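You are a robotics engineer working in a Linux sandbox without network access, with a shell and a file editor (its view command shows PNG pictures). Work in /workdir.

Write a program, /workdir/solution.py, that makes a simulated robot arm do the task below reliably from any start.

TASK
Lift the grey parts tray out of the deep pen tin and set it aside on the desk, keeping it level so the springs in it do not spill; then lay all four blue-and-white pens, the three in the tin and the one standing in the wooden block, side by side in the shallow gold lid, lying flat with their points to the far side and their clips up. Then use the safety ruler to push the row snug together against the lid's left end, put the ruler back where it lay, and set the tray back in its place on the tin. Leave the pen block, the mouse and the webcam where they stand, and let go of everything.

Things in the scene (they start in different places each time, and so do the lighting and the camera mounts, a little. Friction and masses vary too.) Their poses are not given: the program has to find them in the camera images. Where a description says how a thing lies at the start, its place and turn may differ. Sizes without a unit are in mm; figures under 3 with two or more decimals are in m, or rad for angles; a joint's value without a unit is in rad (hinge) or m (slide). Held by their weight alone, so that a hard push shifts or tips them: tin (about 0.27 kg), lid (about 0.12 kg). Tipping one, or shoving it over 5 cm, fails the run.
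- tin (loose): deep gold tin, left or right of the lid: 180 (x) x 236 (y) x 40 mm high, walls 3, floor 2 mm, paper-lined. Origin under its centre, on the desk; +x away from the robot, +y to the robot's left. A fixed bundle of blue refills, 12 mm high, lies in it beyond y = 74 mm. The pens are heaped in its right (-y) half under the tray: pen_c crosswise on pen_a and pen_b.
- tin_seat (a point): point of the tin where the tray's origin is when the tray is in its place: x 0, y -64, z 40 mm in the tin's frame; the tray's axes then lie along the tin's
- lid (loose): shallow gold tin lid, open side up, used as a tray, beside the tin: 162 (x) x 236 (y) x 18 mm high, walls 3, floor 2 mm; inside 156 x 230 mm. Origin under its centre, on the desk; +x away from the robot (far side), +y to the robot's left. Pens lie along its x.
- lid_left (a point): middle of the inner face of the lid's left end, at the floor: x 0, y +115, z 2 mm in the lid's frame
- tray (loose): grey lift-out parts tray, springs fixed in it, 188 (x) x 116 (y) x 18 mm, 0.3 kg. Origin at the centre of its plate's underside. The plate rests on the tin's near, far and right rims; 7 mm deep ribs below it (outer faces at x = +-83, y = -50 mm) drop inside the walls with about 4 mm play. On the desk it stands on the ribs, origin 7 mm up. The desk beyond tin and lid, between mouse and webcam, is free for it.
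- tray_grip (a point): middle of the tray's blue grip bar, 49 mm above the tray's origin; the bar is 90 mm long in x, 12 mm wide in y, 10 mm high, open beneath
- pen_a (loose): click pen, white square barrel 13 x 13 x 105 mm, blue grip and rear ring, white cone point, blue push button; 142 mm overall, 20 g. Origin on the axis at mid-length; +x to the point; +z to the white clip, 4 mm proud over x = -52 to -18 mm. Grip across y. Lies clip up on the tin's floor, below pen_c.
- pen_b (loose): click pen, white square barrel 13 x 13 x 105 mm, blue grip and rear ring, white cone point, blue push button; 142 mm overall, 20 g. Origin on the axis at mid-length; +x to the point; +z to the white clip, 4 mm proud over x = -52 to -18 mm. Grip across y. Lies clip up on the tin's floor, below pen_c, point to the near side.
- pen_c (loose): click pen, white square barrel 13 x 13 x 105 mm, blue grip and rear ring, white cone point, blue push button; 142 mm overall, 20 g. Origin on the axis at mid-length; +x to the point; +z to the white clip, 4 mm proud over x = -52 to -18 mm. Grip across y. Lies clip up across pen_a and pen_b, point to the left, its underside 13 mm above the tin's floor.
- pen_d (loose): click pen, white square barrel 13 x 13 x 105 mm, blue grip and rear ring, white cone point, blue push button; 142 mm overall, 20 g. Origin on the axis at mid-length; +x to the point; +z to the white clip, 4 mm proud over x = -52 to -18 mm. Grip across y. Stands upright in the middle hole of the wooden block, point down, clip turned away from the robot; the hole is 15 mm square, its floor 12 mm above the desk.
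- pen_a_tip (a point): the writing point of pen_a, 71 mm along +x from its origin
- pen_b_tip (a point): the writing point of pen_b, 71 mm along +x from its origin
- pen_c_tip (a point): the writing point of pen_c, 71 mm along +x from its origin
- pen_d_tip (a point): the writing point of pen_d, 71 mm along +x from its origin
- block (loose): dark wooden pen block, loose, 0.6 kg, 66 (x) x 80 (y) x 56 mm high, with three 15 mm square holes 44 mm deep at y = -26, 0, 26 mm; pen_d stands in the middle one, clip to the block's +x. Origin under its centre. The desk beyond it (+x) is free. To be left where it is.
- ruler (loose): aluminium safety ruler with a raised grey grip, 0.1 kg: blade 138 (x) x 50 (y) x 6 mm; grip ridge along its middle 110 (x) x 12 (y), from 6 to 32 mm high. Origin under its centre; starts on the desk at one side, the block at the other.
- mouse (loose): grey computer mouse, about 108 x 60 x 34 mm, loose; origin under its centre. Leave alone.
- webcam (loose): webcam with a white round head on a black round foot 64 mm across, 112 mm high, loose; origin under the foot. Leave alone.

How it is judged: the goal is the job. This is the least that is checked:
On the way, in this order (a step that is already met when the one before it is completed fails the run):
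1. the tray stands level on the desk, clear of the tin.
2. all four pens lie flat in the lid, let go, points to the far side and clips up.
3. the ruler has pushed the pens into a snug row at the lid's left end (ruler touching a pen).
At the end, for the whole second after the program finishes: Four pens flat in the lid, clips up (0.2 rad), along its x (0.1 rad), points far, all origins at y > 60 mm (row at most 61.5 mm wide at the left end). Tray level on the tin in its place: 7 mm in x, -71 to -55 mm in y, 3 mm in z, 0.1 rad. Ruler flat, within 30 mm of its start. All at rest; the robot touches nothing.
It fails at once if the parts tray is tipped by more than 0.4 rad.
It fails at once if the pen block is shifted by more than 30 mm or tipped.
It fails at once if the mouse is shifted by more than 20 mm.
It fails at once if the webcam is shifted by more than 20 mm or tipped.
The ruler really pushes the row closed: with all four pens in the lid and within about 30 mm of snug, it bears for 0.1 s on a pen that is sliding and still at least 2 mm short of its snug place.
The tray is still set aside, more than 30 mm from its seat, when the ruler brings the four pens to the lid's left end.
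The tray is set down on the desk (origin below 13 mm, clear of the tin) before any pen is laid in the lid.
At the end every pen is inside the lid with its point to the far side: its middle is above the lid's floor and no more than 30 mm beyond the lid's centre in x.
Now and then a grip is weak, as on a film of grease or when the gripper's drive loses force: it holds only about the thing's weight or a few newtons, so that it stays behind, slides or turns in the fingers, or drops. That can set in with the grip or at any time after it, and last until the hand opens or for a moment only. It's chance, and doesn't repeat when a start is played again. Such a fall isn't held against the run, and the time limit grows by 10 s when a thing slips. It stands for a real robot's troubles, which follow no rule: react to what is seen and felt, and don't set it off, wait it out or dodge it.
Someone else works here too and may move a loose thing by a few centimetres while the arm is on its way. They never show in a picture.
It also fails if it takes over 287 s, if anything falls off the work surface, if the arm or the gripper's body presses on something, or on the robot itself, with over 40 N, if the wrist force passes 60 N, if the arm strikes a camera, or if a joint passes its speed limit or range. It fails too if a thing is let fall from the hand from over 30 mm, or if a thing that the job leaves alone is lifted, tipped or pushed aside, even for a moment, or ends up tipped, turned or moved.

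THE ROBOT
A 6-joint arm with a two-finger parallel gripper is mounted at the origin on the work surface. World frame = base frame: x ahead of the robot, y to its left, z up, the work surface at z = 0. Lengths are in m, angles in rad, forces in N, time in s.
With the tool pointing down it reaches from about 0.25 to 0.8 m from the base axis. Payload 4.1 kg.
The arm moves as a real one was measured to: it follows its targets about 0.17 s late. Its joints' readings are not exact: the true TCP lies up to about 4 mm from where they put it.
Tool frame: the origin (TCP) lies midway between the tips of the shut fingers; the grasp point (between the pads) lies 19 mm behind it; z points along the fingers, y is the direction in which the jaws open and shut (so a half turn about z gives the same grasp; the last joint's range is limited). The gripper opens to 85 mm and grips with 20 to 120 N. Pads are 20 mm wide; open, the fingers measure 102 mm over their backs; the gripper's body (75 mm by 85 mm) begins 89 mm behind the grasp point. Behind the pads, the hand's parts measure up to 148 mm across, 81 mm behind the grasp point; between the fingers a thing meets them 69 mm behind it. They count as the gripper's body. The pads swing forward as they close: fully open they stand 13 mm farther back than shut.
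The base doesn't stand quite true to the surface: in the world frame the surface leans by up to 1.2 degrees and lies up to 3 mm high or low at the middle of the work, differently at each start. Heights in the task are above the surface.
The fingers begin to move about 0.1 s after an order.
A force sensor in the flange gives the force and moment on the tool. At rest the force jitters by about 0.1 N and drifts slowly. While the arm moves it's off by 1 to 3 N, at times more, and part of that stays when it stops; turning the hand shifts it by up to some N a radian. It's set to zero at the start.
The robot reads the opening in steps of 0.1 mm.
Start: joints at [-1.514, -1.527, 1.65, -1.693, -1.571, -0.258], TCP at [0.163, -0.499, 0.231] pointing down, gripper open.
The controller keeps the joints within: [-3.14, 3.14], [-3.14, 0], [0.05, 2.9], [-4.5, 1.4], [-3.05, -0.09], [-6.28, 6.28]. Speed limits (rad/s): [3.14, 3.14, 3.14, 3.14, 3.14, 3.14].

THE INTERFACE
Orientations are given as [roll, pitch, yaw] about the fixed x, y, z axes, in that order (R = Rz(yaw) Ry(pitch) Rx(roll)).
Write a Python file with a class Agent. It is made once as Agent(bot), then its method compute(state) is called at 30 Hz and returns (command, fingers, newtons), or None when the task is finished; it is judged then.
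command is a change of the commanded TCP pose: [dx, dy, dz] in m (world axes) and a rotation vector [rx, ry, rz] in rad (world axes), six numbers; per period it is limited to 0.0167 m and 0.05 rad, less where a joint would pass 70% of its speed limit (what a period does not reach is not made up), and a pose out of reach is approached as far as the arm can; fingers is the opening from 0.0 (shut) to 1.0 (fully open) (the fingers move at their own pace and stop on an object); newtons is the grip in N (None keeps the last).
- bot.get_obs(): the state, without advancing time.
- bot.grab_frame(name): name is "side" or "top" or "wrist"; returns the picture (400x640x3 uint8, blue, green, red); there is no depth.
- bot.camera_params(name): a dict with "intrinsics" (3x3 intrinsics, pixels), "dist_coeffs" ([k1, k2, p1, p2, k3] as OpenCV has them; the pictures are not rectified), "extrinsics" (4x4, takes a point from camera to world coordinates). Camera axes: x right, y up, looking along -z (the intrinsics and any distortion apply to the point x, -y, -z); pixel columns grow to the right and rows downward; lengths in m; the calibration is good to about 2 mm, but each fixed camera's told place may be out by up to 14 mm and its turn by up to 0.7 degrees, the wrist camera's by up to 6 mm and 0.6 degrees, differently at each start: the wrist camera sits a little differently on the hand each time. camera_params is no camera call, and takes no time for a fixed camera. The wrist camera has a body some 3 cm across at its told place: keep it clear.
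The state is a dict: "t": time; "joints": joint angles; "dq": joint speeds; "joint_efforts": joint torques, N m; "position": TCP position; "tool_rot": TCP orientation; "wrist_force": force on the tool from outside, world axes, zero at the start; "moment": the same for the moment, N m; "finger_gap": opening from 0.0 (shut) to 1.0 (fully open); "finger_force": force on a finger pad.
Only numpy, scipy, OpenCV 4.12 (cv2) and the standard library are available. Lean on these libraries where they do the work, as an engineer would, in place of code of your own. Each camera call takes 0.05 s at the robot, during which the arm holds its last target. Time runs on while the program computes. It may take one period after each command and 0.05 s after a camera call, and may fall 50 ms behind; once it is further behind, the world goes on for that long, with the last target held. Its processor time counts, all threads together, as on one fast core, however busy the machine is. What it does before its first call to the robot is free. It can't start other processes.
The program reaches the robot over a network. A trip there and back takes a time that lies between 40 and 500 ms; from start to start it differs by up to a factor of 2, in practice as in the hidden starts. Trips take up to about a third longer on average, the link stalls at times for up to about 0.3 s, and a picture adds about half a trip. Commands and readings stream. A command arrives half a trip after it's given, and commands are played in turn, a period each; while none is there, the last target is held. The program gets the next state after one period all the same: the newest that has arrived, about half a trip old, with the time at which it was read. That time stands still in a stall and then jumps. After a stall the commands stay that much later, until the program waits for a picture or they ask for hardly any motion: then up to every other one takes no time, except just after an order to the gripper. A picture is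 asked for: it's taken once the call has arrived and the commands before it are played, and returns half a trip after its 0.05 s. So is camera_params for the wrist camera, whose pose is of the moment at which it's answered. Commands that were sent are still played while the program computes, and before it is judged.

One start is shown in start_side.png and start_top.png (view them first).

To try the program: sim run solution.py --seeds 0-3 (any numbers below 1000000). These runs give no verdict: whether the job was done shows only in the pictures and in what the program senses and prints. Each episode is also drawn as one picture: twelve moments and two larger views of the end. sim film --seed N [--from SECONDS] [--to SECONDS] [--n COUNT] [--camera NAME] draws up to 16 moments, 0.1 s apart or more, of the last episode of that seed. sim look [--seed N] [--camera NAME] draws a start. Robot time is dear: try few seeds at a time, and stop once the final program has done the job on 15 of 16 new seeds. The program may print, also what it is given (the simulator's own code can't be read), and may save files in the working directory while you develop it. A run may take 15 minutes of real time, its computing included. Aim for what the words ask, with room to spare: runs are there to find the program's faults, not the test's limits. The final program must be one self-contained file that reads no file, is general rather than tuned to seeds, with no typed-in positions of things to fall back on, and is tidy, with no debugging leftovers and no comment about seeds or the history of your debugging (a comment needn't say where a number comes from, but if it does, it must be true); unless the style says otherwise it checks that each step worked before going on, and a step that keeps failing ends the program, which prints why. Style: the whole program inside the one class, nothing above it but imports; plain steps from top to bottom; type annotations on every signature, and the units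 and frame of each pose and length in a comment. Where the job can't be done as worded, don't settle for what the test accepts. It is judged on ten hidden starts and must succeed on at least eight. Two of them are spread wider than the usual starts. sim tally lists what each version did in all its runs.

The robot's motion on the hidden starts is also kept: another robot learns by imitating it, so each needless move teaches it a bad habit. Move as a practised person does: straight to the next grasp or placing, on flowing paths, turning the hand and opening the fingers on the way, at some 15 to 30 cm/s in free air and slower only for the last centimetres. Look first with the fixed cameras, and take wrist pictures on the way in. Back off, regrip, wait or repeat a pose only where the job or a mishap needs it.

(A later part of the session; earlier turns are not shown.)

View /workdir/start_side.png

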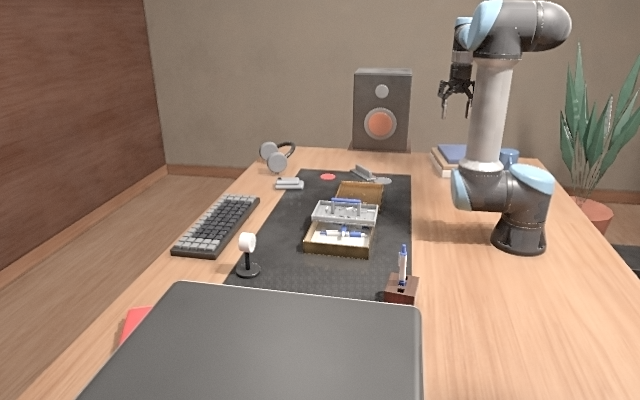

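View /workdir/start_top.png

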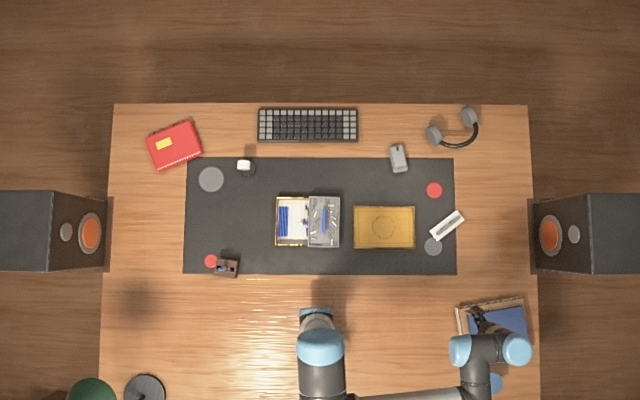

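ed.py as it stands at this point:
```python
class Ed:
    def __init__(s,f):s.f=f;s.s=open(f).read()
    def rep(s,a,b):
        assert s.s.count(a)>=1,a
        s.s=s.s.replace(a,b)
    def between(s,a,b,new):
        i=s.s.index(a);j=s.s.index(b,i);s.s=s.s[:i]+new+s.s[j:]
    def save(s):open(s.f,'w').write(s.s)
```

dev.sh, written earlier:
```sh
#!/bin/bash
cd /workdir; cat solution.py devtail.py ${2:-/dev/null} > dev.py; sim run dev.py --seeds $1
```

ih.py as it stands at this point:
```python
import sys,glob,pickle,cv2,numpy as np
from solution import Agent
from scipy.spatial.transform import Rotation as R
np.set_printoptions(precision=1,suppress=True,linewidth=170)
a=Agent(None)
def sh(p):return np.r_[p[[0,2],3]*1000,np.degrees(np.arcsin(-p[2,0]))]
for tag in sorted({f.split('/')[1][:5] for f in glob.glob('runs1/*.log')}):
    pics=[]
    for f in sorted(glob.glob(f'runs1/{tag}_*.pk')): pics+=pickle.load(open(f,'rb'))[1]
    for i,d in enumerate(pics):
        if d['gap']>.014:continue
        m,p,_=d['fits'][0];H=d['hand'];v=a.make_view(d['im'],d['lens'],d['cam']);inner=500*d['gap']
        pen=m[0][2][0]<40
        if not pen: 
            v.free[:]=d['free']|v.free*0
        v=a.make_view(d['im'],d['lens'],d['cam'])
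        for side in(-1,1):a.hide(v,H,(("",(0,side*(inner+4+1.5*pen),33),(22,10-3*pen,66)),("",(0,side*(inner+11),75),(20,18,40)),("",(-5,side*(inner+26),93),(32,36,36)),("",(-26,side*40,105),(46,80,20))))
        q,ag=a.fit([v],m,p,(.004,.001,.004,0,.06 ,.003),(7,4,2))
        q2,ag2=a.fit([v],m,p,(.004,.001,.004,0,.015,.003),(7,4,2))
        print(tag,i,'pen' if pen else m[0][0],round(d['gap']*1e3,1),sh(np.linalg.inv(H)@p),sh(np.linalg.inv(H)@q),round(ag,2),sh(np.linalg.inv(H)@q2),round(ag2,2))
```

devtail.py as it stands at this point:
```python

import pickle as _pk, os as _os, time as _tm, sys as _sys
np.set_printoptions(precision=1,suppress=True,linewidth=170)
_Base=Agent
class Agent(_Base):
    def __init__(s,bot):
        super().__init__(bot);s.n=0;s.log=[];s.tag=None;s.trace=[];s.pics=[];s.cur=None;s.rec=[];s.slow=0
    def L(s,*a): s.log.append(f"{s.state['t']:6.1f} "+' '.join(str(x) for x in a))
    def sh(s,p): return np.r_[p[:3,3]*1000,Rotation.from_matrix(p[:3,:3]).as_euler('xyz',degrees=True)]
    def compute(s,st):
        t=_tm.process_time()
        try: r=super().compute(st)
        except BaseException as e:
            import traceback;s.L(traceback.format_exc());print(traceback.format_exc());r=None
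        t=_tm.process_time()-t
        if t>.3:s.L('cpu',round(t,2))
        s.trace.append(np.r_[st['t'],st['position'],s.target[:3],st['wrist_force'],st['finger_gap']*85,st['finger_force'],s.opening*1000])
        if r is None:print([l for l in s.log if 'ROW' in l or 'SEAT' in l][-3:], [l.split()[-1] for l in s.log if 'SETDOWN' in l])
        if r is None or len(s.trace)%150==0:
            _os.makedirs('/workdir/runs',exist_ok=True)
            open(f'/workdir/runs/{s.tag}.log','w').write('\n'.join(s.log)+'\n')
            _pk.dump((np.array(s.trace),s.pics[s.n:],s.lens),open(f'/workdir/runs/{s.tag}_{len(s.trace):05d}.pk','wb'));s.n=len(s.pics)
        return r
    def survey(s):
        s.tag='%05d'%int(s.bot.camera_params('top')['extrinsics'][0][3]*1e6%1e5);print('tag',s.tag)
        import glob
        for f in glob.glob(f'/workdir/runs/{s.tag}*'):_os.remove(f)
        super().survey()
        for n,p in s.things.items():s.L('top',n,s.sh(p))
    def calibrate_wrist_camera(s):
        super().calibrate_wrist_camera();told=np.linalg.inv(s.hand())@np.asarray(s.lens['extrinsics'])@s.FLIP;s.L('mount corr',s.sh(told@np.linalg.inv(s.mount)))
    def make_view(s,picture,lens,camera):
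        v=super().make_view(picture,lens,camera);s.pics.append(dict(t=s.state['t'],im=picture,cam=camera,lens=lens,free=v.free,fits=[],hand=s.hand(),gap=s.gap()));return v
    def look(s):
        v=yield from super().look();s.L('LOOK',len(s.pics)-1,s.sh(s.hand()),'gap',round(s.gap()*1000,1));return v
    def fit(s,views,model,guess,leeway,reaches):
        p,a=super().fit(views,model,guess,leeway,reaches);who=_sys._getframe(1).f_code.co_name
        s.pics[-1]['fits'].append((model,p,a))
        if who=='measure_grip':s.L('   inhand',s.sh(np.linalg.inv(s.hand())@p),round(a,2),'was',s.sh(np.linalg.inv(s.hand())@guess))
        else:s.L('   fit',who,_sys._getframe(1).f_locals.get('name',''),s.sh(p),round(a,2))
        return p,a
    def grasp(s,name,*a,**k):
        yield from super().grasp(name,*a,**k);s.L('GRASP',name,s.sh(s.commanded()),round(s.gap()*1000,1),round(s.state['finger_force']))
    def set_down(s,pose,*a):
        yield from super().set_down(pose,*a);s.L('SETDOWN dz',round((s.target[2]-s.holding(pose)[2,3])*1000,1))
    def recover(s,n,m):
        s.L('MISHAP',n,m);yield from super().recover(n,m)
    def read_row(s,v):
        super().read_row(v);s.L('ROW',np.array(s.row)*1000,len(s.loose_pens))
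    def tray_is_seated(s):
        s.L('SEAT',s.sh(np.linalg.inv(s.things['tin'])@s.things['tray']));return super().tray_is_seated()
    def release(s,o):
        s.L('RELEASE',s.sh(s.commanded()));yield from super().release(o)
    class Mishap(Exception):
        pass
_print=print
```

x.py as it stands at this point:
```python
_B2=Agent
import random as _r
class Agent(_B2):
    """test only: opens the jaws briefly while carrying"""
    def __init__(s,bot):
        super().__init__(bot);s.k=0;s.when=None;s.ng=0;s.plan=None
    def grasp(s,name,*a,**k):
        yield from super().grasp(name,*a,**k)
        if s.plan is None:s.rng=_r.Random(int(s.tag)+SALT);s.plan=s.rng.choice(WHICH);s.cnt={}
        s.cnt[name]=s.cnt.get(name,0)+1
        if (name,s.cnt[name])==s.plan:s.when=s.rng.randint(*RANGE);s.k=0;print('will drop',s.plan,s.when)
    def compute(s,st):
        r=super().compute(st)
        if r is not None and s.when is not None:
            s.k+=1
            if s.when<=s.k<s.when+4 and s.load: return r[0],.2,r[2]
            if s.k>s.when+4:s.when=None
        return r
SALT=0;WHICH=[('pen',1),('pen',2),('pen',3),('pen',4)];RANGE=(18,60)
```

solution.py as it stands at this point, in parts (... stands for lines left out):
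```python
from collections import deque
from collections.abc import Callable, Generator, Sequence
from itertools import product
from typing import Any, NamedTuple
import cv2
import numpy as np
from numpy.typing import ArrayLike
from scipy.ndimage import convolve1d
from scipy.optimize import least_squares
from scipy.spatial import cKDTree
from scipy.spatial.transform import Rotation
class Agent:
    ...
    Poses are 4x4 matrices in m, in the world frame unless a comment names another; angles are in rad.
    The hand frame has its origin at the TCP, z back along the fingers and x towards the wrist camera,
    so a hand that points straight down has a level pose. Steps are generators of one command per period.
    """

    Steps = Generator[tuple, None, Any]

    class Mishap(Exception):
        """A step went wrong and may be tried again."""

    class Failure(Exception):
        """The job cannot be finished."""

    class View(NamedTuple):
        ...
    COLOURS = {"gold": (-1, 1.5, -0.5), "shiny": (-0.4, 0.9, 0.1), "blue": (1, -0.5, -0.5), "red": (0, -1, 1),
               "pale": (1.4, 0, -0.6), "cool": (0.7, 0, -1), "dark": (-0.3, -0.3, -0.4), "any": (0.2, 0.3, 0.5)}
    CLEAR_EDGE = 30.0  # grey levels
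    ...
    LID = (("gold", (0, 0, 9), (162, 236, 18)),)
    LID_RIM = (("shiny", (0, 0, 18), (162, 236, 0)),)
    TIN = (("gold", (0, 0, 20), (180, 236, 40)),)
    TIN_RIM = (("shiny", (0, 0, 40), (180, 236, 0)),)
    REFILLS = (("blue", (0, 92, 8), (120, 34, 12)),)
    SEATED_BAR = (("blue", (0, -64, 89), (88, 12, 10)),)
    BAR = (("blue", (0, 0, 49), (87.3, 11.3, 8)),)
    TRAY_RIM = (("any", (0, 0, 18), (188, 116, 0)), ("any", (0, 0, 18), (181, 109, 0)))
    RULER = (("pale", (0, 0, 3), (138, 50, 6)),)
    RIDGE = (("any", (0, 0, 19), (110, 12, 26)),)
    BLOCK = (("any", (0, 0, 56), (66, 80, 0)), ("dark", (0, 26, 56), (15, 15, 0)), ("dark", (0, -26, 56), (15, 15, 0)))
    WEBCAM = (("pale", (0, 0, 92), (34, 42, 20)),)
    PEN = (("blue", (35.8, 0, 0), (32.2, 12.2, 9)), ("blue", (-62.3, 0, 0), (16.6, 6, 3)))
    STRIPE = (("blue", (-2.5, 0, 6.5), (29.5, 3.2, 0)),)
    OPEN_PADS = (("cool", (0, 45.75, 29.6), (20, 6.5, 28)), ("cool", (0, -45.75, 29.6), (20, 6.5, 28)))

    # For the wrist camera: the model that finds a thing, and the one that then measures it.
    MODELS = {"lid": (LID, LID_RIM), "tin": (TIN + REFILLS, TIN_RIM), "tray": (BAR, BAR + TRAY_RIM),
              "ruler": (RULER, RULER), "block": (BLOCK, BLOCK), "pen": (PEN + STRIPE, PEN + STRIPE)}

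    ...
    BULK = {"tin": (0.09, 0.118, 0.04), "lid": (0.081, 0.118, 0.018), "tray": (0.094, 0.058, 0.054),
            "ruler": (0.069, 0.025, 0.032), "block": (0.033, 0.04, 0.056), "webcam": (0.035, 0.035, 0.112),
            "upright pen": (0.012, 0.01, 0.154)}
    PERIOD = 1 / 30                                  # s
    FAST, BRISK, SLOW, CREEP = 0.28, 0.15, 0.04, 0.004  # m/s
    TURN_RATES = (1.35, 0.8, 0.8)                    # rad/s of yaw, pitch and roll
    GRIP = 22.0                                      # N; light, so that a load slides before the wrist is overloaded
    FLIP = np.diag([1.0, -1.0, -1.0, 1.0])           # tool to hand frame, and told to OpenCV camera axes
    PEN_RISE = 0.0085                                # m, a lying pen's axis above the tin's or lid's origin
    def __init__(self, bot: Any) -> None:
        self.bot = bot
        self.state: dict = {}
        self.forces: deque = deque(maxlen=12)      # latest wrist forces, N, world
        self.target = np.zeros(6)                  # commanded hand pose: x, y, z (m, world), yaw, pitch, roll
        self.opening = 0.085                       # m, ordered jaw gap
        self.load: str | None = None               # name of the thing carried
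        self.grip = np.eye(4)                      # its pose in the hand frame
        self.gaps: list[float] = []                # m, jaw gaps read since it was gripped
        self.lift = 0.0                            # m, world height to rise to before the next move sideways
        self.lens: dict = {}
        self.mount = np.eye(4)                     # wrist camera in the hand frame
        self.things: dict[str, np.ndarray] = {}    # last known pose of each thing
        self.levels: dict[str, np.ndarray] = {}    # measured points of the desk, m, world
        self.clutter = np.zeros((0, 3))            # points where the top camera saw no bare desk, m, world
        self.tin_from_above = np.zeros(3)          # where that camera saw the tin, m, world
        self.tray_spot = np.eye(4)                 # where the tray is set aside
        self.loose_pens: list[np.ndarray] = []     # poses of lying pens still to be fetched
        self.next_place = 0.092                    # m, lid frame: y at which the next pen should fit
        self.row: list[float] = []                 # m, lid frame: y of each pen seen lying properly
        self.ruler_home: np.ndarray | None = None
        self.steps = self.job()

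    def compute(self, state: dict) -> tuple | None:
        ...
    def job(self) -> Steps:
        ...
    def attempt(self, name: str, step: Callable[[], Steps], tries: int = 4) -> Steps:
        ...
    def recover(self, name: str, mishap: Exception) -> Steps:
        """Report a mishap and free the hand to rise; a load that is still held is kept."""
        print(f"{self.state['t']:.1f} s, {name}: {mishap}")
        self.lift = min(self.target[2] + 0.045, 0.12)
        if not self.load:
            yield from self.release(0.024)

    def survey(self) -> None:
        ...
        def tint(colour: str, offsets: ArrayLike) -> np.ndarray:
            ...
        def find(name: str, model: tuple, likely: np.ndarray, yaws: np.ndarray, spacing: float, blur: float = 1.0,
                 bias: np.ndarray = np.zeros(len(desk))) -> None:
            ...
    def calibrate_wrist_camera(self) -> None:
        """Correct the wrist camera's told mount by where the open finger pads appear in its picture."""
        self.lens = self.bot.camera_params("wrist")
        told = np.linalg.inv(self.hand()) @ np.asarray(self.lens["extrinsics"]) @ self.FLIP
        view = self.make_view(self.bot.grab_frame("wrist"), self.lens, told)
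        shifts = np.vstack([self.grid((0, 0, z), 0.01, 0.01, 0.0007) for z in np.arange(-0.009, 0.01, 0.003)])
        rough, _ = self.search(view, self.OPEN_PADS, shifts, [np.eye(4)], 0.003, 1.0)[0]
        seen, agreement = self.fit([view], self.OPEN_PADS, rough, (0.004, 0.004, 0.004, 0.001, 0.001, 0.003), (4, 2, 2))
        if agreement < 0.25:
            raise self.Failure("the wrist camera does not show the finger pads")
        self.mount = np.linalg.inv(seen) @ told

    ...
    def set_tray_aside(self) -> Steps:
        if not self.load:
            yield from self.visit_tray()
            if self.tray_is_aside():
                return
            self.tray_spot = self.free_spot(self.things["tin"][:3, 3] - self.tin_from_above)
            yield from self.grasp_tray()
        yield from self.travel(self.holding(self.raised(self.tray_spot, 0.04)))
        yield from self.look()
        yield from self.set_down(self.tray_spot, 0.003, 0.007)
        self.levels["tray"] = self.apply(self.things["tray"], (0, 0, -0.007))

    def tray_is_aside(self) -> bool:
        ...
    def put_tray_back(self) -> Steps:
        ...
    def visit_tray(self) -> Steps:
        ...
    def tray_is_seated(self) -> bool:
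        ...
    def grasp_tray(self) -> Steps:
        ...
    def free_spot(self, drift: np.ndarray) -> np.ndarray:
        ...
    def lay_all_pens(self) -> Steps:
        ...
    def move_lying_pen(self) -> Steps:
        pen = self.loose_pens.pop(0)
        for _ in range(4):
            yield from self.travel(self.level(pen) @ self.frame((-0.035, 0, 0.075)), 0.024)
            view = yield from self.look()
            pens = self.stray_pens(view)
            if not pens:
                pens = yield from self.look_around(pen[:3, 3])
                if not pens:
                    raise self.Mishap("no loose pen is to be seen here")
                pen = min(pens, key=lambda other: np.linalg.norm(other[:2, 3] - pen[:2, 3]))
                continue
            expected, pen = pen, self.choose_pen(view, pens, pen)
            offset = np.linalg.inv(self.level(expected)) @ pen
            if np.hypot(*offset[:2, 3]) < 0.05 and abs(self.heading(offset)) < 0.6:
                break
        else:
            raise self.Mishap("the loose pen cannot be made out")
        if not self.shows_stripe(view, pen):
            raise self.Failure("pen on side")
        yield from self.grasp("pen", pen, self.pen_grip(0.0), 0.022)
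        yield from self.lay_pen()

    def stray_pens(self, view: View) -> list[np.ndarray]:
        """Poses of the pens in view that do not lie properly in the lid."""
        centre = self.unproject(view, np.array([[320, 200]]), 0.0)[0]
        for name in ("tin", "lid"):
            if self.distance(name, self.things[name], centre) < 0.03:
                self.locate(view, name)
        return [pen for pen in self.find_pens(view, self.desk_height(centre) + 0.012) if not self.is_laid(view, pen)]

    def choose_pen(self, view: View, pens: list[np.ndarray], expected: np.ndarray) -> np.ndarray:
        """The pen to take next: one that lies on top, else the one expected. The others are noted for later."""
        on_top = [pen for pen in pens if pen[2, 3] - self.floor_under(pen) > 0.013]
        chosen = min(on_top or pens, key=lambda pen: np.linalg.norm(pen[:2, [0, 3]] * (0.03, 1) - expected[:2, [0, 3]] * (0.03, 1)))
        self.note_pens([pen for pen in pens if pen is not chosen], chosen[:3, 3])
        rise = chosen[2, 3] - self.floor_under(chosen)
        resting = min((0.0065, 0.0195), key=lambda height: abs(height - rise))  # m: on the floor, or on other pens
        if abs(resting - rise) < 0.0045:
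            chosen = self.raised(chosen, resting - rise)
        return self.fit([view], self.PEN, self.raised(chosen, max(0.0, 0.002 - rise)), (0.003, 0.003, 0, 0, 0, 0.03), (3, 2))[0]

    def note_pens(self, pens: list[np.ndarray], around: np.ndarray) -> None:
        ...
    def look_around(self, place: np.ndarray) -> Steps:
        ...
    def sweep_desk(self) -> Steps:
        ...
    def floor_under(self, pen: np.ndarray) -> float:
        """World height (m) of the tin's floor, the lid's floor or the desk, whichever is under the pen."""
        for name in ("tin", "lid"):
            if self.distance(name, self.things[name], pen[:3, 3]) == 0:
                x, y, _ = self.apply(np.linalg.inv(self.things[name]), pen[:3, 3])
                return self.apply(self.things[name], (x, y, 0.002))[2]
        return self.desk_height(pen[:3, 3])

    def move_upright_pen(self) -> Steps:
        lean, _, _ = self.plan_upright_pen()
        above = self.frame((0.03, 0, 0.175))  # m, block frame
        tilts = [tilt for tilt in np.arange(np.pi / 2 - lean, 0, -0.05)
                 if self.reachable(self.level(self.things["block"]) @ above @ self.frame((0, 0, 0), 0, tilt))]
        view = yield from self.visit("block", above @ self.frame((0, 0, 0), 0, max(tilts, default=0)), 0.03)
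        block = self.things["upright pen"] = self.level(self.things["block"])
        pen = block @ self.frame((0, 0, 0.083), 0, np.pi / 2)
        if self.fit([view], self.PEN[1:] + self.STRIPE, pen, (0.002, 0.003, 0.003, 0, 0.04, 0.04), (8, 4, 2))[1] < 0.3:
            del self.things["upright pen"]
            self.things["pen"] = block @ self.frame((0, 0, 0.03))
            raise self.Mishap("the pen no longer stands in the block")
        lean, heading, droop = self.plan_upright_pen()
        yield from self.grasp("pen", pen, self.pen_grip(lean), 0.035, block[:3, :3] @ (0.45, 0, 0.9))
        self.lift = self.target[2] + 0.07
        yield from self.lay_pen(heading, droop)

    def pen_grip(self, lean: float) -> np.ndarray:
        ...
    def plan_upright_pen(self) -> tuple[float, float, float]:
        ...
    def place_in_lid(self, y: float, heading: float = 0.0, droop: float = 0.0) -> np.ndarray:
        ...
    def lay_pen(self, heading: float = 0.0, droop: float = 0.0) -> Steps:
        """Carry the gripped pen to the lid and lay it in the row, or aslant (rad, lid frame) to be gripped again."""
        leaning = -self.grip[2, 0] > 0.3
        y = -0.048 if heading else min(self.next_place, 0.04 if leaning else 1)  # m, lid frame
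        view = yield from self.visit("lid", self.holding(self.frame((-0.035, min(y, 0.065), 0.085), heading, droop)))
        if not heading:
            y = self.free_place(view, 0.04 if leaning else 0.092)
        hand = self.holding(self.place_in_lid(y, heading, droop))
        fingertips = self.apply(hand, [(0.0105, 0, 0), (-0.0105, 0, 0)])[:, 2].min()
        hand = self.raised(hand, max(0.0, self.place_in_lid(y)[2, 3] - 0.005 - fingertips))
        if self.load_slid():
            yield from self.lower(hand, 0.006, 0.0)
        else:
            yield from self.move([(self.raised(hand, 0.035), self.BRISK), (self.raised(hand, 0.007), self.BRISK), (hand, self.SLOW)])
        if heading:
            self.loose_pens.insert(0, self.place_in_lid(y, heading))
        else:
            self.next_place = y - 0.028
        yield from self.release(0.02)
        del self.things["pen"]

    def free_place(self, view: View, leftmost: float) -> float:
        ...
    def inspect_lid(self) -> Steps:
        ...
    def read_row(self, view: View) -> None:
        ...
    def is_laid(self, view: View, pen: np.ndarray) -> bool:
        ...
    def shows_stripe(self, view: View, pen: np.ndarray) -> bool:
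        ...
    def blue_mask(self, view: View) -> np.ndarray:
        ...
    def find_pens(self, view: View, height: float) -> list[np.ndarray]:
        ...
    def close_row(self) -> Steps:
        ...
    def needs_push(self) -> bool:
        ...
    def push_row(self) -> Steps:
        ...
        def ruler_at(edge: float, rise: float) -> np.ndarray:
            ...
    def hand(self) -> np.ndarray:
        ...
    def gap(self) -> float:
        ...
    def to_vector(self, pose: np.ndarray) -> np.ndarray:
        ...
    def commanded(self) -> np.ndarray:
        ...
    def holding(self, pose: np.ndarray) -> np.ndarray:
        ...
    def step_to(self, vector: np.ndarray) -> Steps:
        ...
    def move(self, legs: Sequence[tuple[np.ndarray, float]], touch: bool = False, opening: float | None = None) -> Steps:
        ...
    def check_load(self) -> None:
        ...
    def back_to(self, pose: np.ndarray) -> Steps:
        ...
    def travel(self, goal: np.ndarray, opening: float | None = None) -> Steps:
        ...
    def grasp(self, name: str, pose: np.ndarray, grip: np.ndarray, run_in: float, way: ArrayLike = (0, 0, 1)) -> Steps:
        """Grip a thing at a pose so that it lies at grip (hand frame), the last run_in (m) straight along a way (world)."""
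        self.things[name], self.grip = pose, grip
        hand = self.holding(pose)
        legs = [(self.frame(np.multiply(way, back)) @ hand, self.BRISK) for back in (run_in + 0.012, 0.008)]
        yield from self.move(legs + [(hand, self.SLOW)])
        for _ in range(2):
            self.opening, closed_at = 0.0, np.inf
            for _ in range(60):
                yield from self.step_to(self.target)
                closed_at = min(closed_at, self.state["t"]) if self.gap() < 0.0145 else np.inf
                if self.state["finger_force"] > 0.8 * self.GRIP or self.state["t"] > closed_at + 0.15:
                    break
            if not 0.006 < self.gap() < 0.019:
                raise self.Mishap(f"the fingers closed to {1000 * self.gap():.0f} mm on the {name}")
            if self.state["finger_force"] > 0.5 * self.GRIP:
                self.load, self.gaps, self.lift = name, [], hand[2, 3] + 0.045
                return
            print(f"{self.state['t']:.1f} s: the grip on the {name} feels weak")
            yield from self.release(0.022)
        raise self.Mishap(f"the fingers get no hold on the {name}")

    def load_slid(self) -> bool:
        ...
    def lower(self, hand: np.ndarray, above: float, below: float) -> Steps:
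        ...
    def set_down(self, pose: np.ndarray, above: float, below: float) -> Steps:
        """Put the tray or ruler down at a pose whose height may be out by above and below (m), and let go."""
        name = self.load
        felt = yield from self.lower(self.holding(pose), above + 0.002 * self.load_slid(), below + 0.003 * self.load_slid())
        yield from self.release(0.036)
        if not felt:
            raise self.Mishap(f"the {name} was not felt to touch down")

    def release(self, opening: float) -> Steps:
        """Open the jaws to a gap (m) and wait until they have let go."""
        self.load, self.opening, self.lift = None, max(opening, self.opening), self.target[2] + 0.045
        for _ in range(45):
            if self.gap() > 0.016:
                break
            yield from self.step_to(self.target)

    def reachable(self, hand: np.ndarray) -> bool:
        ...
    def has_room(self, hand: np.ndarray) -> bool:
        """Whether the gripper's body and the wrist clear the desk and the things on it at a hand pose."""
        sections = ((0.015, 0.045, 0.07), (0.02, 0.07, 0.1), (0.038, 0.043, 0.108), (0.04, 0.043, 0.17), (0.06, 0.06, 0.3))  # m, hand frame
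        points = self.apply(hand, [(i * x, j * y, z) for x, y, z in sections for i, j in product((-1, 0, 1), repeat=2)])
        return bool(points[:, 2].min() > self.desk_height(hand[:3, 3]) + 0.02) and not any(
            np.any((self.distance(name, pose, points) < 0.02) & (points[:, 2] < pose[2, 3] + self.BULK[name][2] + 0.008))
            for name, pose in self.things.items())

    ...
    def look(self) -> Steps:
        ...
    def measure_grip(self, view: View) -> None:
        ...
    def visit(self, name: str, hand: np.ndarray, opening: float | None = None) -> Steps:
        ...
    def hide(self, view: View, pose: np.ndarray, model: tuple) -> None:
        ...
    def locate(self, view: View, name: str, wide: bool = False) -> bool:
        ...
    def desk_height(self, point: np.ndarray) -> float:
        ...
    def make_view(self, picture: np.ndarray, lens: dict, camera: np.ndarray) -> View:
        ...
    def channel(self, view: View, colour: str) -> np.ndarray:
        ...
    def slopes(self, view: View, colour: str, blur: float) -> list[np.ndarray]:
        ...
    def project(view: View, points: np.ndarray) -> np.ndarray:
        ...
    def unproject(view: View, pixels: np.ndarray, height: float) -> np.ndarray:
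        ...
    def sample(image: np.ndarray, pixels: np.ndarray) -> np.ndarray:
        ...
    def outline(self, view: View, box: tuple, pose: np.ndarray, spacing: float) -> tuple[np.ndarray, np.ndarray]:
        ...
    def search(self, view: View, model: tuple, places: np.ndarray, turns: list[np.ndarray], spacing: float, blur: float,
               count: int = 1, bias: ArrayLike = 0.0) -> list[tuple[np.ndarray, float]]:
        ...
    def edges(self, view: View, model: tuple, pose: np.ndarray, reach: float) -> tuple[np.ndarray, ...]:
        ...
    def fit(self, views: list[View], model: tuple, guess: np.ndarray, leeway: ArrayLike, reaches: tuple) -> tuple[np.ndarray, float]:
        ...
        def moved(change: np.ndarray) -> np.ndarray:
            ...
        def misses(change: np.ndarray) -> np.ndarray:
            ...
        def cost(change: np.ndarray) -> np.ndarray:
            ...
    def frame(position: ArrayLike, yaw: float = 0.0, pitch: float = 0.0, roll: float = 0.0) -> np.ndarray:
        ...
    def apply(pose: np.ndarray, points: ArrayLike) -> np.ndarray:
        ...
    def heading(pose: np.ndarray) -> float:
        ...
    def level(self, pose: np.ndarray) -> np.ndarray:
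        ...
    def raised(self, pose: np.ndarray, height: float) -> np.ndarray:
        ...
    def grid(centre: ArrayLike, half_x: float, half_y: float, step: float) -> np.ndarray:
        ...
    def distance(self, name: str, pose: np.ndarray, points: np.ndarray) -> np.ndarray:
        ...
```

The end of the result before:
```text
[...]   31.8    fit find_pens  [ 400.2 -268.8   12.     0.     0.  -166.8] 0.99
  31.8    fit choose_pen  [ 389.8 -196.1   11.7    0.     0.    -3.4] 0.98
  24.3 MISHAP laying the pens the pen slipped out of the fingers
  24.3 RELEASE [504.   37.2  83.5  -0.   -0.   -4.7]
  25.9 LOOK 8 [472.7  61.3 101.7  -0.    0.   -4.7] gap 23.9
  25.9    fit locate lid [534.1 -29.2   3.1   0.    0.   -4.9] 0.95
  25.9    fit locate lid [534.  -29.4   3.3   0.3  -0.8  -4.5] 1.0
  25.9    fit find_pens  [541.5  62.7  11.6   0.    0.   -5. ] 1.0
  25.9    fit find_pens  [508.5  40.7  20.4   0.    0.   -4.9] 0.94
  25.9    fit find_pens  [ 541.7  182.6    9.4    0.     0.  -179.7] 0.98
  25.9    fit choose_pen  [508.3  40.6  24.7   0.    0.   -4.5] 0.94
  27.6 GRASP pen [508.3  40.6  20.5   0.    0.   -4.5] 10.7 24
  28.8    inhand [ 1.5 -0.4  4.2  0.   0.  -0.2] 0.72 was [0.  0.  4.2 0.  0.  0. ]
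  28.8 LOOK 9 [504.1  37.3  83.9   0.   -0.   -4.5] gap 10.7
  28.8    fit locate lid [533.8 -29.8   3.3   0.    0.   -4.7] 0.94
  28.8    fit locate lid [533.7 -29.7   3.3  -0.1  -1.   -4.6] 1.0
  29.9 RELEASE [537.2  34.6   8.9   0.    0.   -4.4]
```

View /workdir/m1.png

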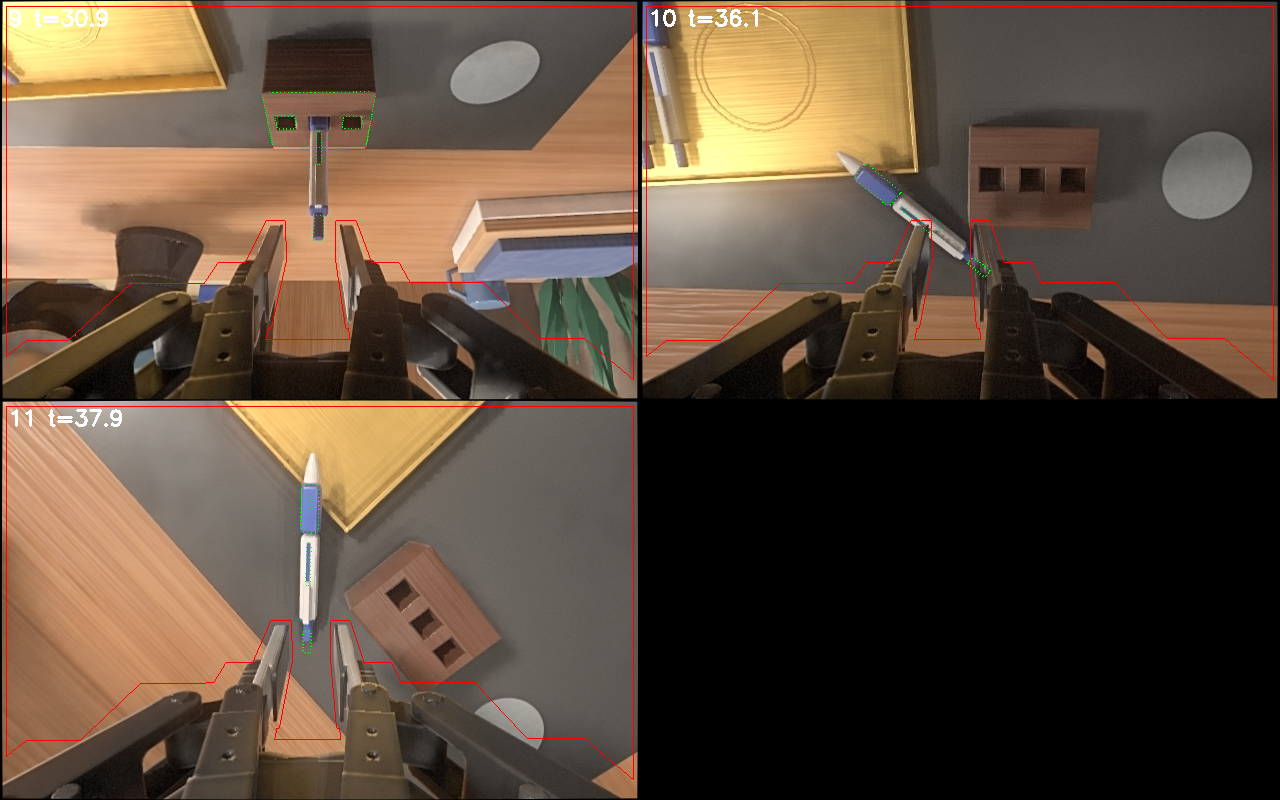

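```bash
cd /workdir && sed -n 1000,1020p solution.py; for t in 87189 70296 00131; do tail -4 runs/$t.log; done; python3 - <<'E'
import glob,pickle,numpy as np,re,cv2
from solution import Agent
a=Agent(None)
np.set_printoptions(precision=3,suppress=True)
ims=[]
for t in ('87189','70296','00131'):
    pics=[]
    for f in sorted(glob.glob(f'runs/{t}_*.pk')): pics+=pickle.load(open(f,'rb'))[1]
    ims.append(pics[-1]['im'])
print(np.linalg.inv(pics[-1]['hand'])@pics[-1]['cam'],pics[-1]['lens']['intrinsics'])
cv2.imwrite('m.png',np.hstack(ims))
for f in glob.glob('runs/*.log')+glob.glob('runs1/*.log'):
    L=open(f).read().split('\n')
    i=[k for k,l in enumerate(L) if 'SETDOWN' in l]
    if not i: continue
    i=i[0]
    num=lambda l:np.array(l[l.index('[')+1:l.index(']')].split(),float)
    tin=num([l for l in L[:i] if 'locate tin' in l][-1]);rel=num(L[i-1])
    R=a.frame((0,0,0),*np.radians(tin[[5,4,3]]))
    print(f,'tilt pred %.1f'%(R[2,:2]@(rel[:2]-tin[:2])),'actual %.1f'%(rel[2]-39-tin[2]),L[i][-5:], round(np.hypot(*(rel[:2]-tin[:2]))))
E
```

View /workdir/m.png

```text
        return np.asarray(centre) + np.stack([x.ravel(), y.ravel(), np.zeros(x.size)], axis=1)

    def distance(self, name: str, pose: np.ndarray, points: np.ndarray) -> np.ndarray:
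        """Level distance (m) of points (m, world) from a thing at a pose; zero over it."""
        local = self.apply(np.linalg.inv(self.level(pose)), points)[..., :2]
        return np.linalg.norm(np.maximum(np.abs(local) - self.BULK[name][:2], 0), axis=-1)
  35.0    fit find_pens  [614.3   1.   13.4   0.    0.    2.4] 0.25
  35.0    fit find_pens  [614.3   1.   13.4   0.    0.    2.4] 0.25
  35.0    fit find_pens  [610.5 -54.8  11.    0.    0.    3.7] 0.93
  35.0    fit choose_pen  [603.9 -25.8  25.6   0.    0.   30.5] 0.47
  31.4    fit find_pens  [454.1 -86.7  19.6   0.    0.   -5.4] 0.21
  31.4    fit find_pens  [454.1 -86.7  19.6   0.    0.   -5.4] 0.21
  31.4    fit find_pens  [454.1 -86.7  19.6   0.    0.   -5.4] 0.21
  31.4    fit choose_pen  [463.8 129.2  28.    0.    0.    1.8] 0.91
  41.0    fit choose_pen  [ 397.5  -87.7    7.3    0.     0.  -149.3] 0.93
  42.7 LOOK 11 [ 427.6  -69.9   82.3    0.    -0.  -149.3] gap 23.9
  42.7    fit find_pens  [ 398.1  -87.8    7.5    0.     0.  -149.1] 0.64
  42.7    fit choose_pen  [ 398.1  -87.8    7.3    0.     0.  -149.1] 0.88
[[ 0.004 -0.975 -0.221  0.07 ]
 [-1.    -0.004 -0.002 -0.003]
 [ 0.001  0.221 -0.975  0.191]
 [ 0.     0.     0.     1.   ]] [[363.469   0.    317.436]
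 [  0.    363.469 199.94 ]
 [  0.      0.      1.   ]]
runs/64513.log tilt pred -0.7 actual -2.3  -1.7 220
runs/47955.log tilt pred -1.5 actual -1.2  -0.1 219
runs/00131.log tilt pred -2.4 actual -2.0  -0.2 228
runs/52049.log tilt pred 1.5 actual -1.2  -2.3 219
runs/87189.log tilt pred -1.8 actual -5.8  -4.4 226
runs/03188.log tilt pred 1.1 actual -3.6  -4.4 225
runs/70296.log tilt pred 1.2 actual 4.2 z 3.3 223
runs/25208.log tilt pred -1.7 actual -3.2  -2.0 225
runs1/32501.log tilt pred 2.4 actual 1.4 z 1.4 225
runs1/28771.log tilt pred 0.8 actual 0.8 z 0.8 219
runs1/17778.log tilt pred 0.6 actual 0.7 z 0.7 205
runs1/03999.log tilt pred 3.4 actual 6.7 z 3.3 213
runs1/21842.log tilt pred -0.4 actual -2.3  -2.4 231
runs1/67928.log tilt pred 1.7 actual 0.7 z 0.7 229
```

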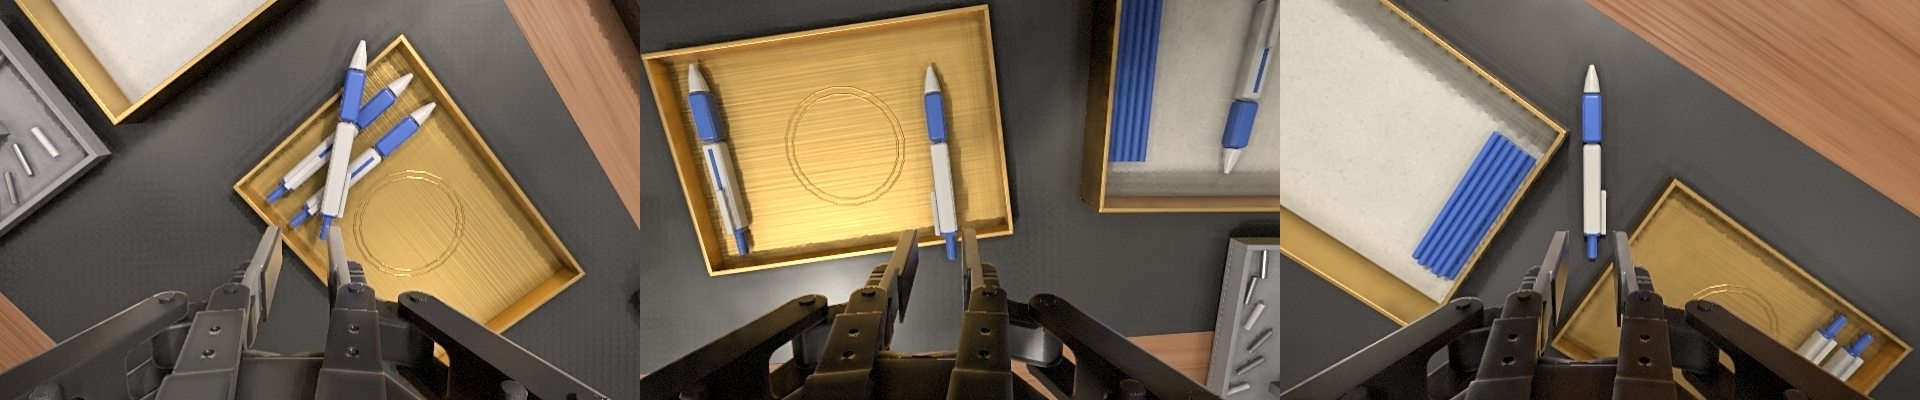

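```bash
cd /workdir && cp solution.py sol_v7.py && cat > e.py <<'E'
from ed import Ed
e=Ed('solution.py')
e.rep('''    STRIPE = ((''','''    PEN_ASLANT = (("blue", (35.8, 0, 0), (32.2, 11, 11)), ("blue", (-62.3, 0, 0), (16.6, 5, 5)))
    STRIPE = ((''')
e.rep('''        self.lift = 0.0   ''','''        self.grip_sure = True                      # False if that pose may be out, so that touch must guide the load
        self.lift = 0.0   ''')
e.rep('''        self.next_place =''','''        self.pens_in_view: list[np.ndarray] = []   # poses of all pens in the last picture searched for them
        self.next_place =''')
e.rep('''        self.lift = min(self.target[2] + 0.045, 0.12)
''','''        self.lift, self.grip_sure = min(self.target[2] + 0.045, 0.12), False
''')
e.rep("self.set_down(self.tray_spot, 0.003, 0.007)","self.set_down(self.tray_spot, 0.0045, 0.008)")
e.between('''        if not self.shows_stripe(view, pen):
            raise self.Failure("pen on side")''','''    def stray_pens''','''        if self.lies_plainly(pen) and self.shows_stripe(view, pen) and self.finger_room(pen, 0.0)[0] > 0.003:
            yield from self.grasp("pen", pen, self.pen_grip(0.0), 0.022)
            yield from self.lay_pen()
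        else:
            yield from self.move_fallen_pen(view, pen)

''')
e.rep('''        return [pen for pen in self.find_pens(view, self.desk_height(centre) + 0.012) if not self.is_laid(view, pen)]
''','''        self.pens_in_view = self.find_pens(view, self.desk_height(centre) + 0.012)
        return [pen for pen in self.pens_in_view if not self.is_laid(view, pen)]
''')
e.rep('''        rise = chosen[2, 3] - self.floor_under(chosen)
        resting''','''        self.pens_in_view = [pen for pen in self.pens_in_view if pen is not chosen]
        rise = chosen[2, 3] - self.floor_under(chosen)
        resting''')
e.rep('''    def move_upright_pen(self)''','''    def lies_plainly(self, pen: np.ndarray) -> bool:
        """Whether a pen lies level, on a floor or crosswise on the heap in the tin, so that one view gives its height."""
        axis = self.apply(pen, self.grid((0, 0, 0), 0.066, 0, 0.011))
        in_tin, in_lid = (self.distance(name, self.things[name], axis) == 0 for name in ("tin", "lid"))
        on_heap = in_tin.all() and abs(pen[:3, 0] @ self.things["tin"][:3, 1]) > 0.8
        rise = pen[2, 3] - self.floor_under(pen)
        return bool(in_tin.all() == in_tin.any() and in_lid.all() == in_lid.any()
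                    and (abs(rise - 0.0065) < 0.002 or on_heap and abs(rise - 0.0195) < 0.002))

    def finger_room(self, pen: np.ndarray, x: float) -> tuple[float, float]:
        """Room (m) for the fingers at x (m, pen frame), and the side (1 left, -1 right) of what is nearest to them."""
        tops = []  # m, world: upper edges of the walls, of other things and of the pens that do not lie lower
        for name, pose in self.things.items():
            if name != "pen":
                length, width, height = self.BULK[name]
                top = self.grid((0, 0, height), length, width, 0.003)
                tops.append(self.apply(pose, top[np.max(np.abs(top[:, :2]) - (length, width), axis=1) > -0.0035]))
        tops += [self.apply(other, self.grid((0, 0, 0.02), 0.06, 0.0065, 0.004))
                 for other in self.pens_in_view if other[2, 3] < pen[2, 3] + 0.03 and other[2, 3] > pen[2, 3] - 0.007]
        ahead, left, up = self.apply(np.linalg.inv(pen @ self.frame((x, 0, -0.0042))), np.vstack(tops)).T
        room = np.maximum(np.abs(ahead) - 0.0105, np.abs(left) - np.interp(up, (0.025, 0.055, 0.07), (0.0165, 0.022, 0.04)))
        room[up < -0.0005] = 1.0
        return float(room.min()), float(np.sign(left[room.argmin()]))

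    def move_fallen_pen(self, above: View, pen: np.ndarray) -> Steps:
        """Take up a pen that may lean on something, lie against it or lie with its clip aside, as seen from above."""
        pen, turn = yield from self.examine_pen(above, pen)
        x = max(np.arange(-0.007, 0.022, 0.0035), key=lambda x: min(self.finger_room(pen, x)[0], 0.006) - 0.05 * abs(x))  # m, pen frame
        room, side = self.finger_room(pen, x)
        yield from self.travel(self.raised(pen @ self.frame((x, 0, 0)), 0.05), 0.02 if room > 0.001 else 0.0)
        if room > 0.001:
            yield from self.grasp("pen", pen, self.pen_grip(0.0) @ self.frame((-x, 0, 0)), 0.0)
            yield from self.turn_pen_over(turn) if turn else self.lay_pen()
        else:
            yield from self.draw_pen_aside(pen, -side)

    def examine_pen(self, above: View, pen: np.ndarray) -> Steps:
        """Add a view from one side; returns the pen's pose and the way (1, -1 or 0) to roll it about its x for the clip."""
        open_side = -self.finger_room(self.raised(pen, 0.008), 0.0)[1]
        for side, roll in product((open_side, -open_side), (0.7, 0.45)):
            hand = pen @ self.frame((0, 0, 0), 0, 0, -side * roll) @ self.frame((-0.045, 0, 0.095))
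            if self.reachable(hand) and self.has_room(hand):
                break
        else:
            raise self.Failure("the arm cannot look at the fallen pen from the side")
        yield from self.travel(hand)
        aslant = yield from self.look()
        ray = (above.eye - pen[:3, 3]) / (above.eye[2] - pen[2, 3])
        places = pen[:3, 3] + np.arange(-0.03, 0.02, 0.001)[:, None] * ray
        turns = [self.frame((0, 0, 0), self.heading(pen), pitch) for pitch in np.arange(-0.5, 0.51, 0.025)]
        rough, _ = self.search(aslant, self.PEN_ASLANT, places, turns, 0.005, 1.5)[0]
        pen, agreement = self.fit([above, aslant], self.PEN_ASLANT, rough, (0.004, 0.003, 0.004, 0, 0.05, 0.05), (8, 4, 2))
        if agreement < 0.4:
            self.things["pen"] = pen
            raise self.Mishap("the fallen pen cannot be made out")
        if self.shows_stripe(above, pen):
            return pen, 0
        return pen, side if self.shows_stripe(aslant, pen @ self.frame((0, 0, 0), 0, 0, -side * np.pi / 2)) else -side

    def draw_pen_aside(self, pen: np.ndarray, side: float) -> Steps:
        """Press the shut fingertips on a pen and draw it to its left (side 1) or right (-1), to make room for a grasp."""
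        self.things["pen"] = pen
        if not (yield from self.lower(pen @ self.frame((0, 0.003 * side, 0.0065)), 0.004, 0.003)):
            raise self.Mishap("the fingertips did not feel the pen")
        yield from self.move([(self.commanded() @ self.frame((0, 0.015 * side, -0.0003)), self.SLOW)])
        self.lift = self.target[2] + 0.03
        self.loose_pens.insert(0, self.things.pop("pen"))

    def turn_pen_over(self, turn: float) -> Steps:
        """Lay the gripped pen across a corner of the tin, rolled past its edge so that it settles a quarter turn on."""
        tin = self.things["tin"]
        for far, left in product((1, -1), (1, -1)):
            inwards = np.arctan2(-left, -far)
            bridge = tin @ self.frame((0.0625 * far, 0.0905 * left, 0.049), inwards + turn * np.pi / 2)  # m, tin frame
            hand = self.holding(bridge @ self.frame((0, 0, 0), 0, 0, turn * 1.08))
            if self.reachable(hand) and self.has_room(self.raised(hand, 0.012)):
                break
        else:
            raise self.Failure("the arm reaches no corner of the tin to turn the pen over")
        yield from self.travel(self.raised(hand, 0.04))
        yield from self.lower(hand, 0.004, 0.002)
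        yield from self.release(0.034, 0.03)
        yield from self.move([(self.commanded() @ self.frame((0, 0, 0.04)), self.BRISK)])
        self.lift = self.target[2] + 0.02
        self.loose_pens.insert(0, self.level(bridge))
        del self.things["pen"]

    def move_upright_pen(self)''')
e.rep('''        if self.load_slid():
            yield from self.lower(hand, 0.006, 0.0)''','''        if self.load_slid() or not self.grip_sure:
            yield from self.lower(hand, 0.006, 0.0)''')
e.between('''        """Grip a thing at a pose so''','''        for _ in range(2):
            self.opening, closed_at''','''        """Grip a thing at a pose so that it lies at grip (hand frame), the last run_in (m) straight along a way (world).

        Without a run-in the hand feels its way down, and grips from where it touches if that is too soon.
        """
        self.things[name], self.grip, self.grip_sure = pose, grip, run_in > 0
        hand = self.holding(pose)
        if run_in:
            legs = [(self.frame(np.multiply(way, back)) @ hand, self.BRISK) for back in (run_in + 0.012, 0.008)]
            yield from self.move(legs + [(hand, self.SLOW)])
        elif (yield from self.lower(hand, 0.012, 0.0)):
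            yield from self.move([(self.raised(self.commanded(), 0.001), self.SLOW)])
            self.grip = np.linalg.inv(self.commanded()) @ pose
''')
e.rep('''    def release(self, opening: float) -> Steps:
        """Open the jaws to a gap (m) and wait until they have let go."""''','''    def release(self, opening: float, free_at: float = 0.016) -> Steps:
        """Open the jaws to a gap (m) and wait until they have passed the gap (m) at which they let go."""''')
e.rep("if self.gap() > 0.016:","if self.gap() > free_at:")
e.rep("(0, 0, z), 0.01","(0, 0, z), 0.01")
e.rep('''points[:, 2] < pose[2, 3] + self.BULK[name][2] + 0.008))
            for name, pose in self.things.items())''','''points[:, 2] < pose[2, 3] + self.BULK[name][2] + 0.008))
            for name, pose in self.things.items() if name != "pen")''')
e.save()
d=Ed('devtail.py')
d.rep("def release(s,o):","def release(s,*o):");d.rep("super().release(o)","super().release(*o)")
d.rep("    class Mishap(Exception):","""    def examine_pen(s,*a):
        r=yield from super().examine_pen(*a);s.L('EXAMINE',s.sh(r[0]),r[1]);print('%.1f examine'%s.state['t'],s.sh(r[0]),r[1]);return r
    def finger_room(s,pen,x):
        r=super().finger_room(pen,x);s.L('   room',round(x*1e3),round(r[0]*1e3,1),r[1]);return r
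    def draw_pen_aside(s,*a):
        print('draw aside');yield from super().draw_pen_aside(*a)
    class Mishap(Exception):""")
d.save()
E
python3 e.py; mkdir -p runs2; mv runs/* runs2; (cat drop.py; echo "SALT=0;WHICH=[('pen',1),('pen',2),('pen',3),('pen',4)];RANGE=(18,60)") > x.py; ./dev.sh 9-11 x.py
```

```text
seed 9: ran (55.35 s, 0.8 s of it while the program computed)
  peaks (forces smoothed over 0.04 s; joint_speed as a share of its limit): {'wrist_N': 5.04, 'joint_speed': 0.49}; upsets: ['lid was moved 22 mm at 15.7 s']
  printed:
    tag 47955
    will drop ('pen', 4) 35
    44.7 s, laying the pens: the pen slipped out of the fingers
    48.5 examine [491.8 183.9  11.1   0.   -0.5 149.1] 1.0
    Stopped at 53.9 s: the arm reaches no corner of the tin to turn the pen over
    ['  36.0 ROW [93.1 65.3 38.2] 0'] ['-0.0']
seed 10: ran (49.14 s, 0.85 s of it while the program computed)
  peaks (forces smoothed over 0.04 s; joint_speed as a share of its limit): {'wrist_N': 15.82, 'joint_speed': 0.54}
  printed:
    tag 70296
    will drop ('pen', 2) 49
    24.2 s, laying the pens: the pen slipped out of the fingers
    42.3 examine [462.4 129.6  19.2   0.    7.4   3. ] -1.0
    Stopped at 47.7 s: the arm reaches no corner of the tin to turn the pen over
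    [] ['-0.7']
seed 11: ran (47.52 s, 0.6 s of it while the program computed)
  peaks (forces smoothed over 0.04 s; joint_speed as a share of its limit): {'wrist_N': 18.12, 'joint_speed': 0.52}
  printed:
    tag 00131
    will drop ('pen', 3) 41
    34.7 s, laying the pens: the pen slipped out of the fingers
    40.5 examine [ 399.   -88.5    2.9    0.    -0.4 -149.6] -1.0
    Stopped at 46.0 s: the arm reaches no corner of the tin to turn the pen over
    [] ['-0.6']
seed 9 drawn, picture: /workdir/pics/film_27_9.png
seed 10 drawn, picture: /workdir/pics/film_27_10.png
seed 11 drawn, picture: /workdir/pics/film_27_11.png
3 run
```

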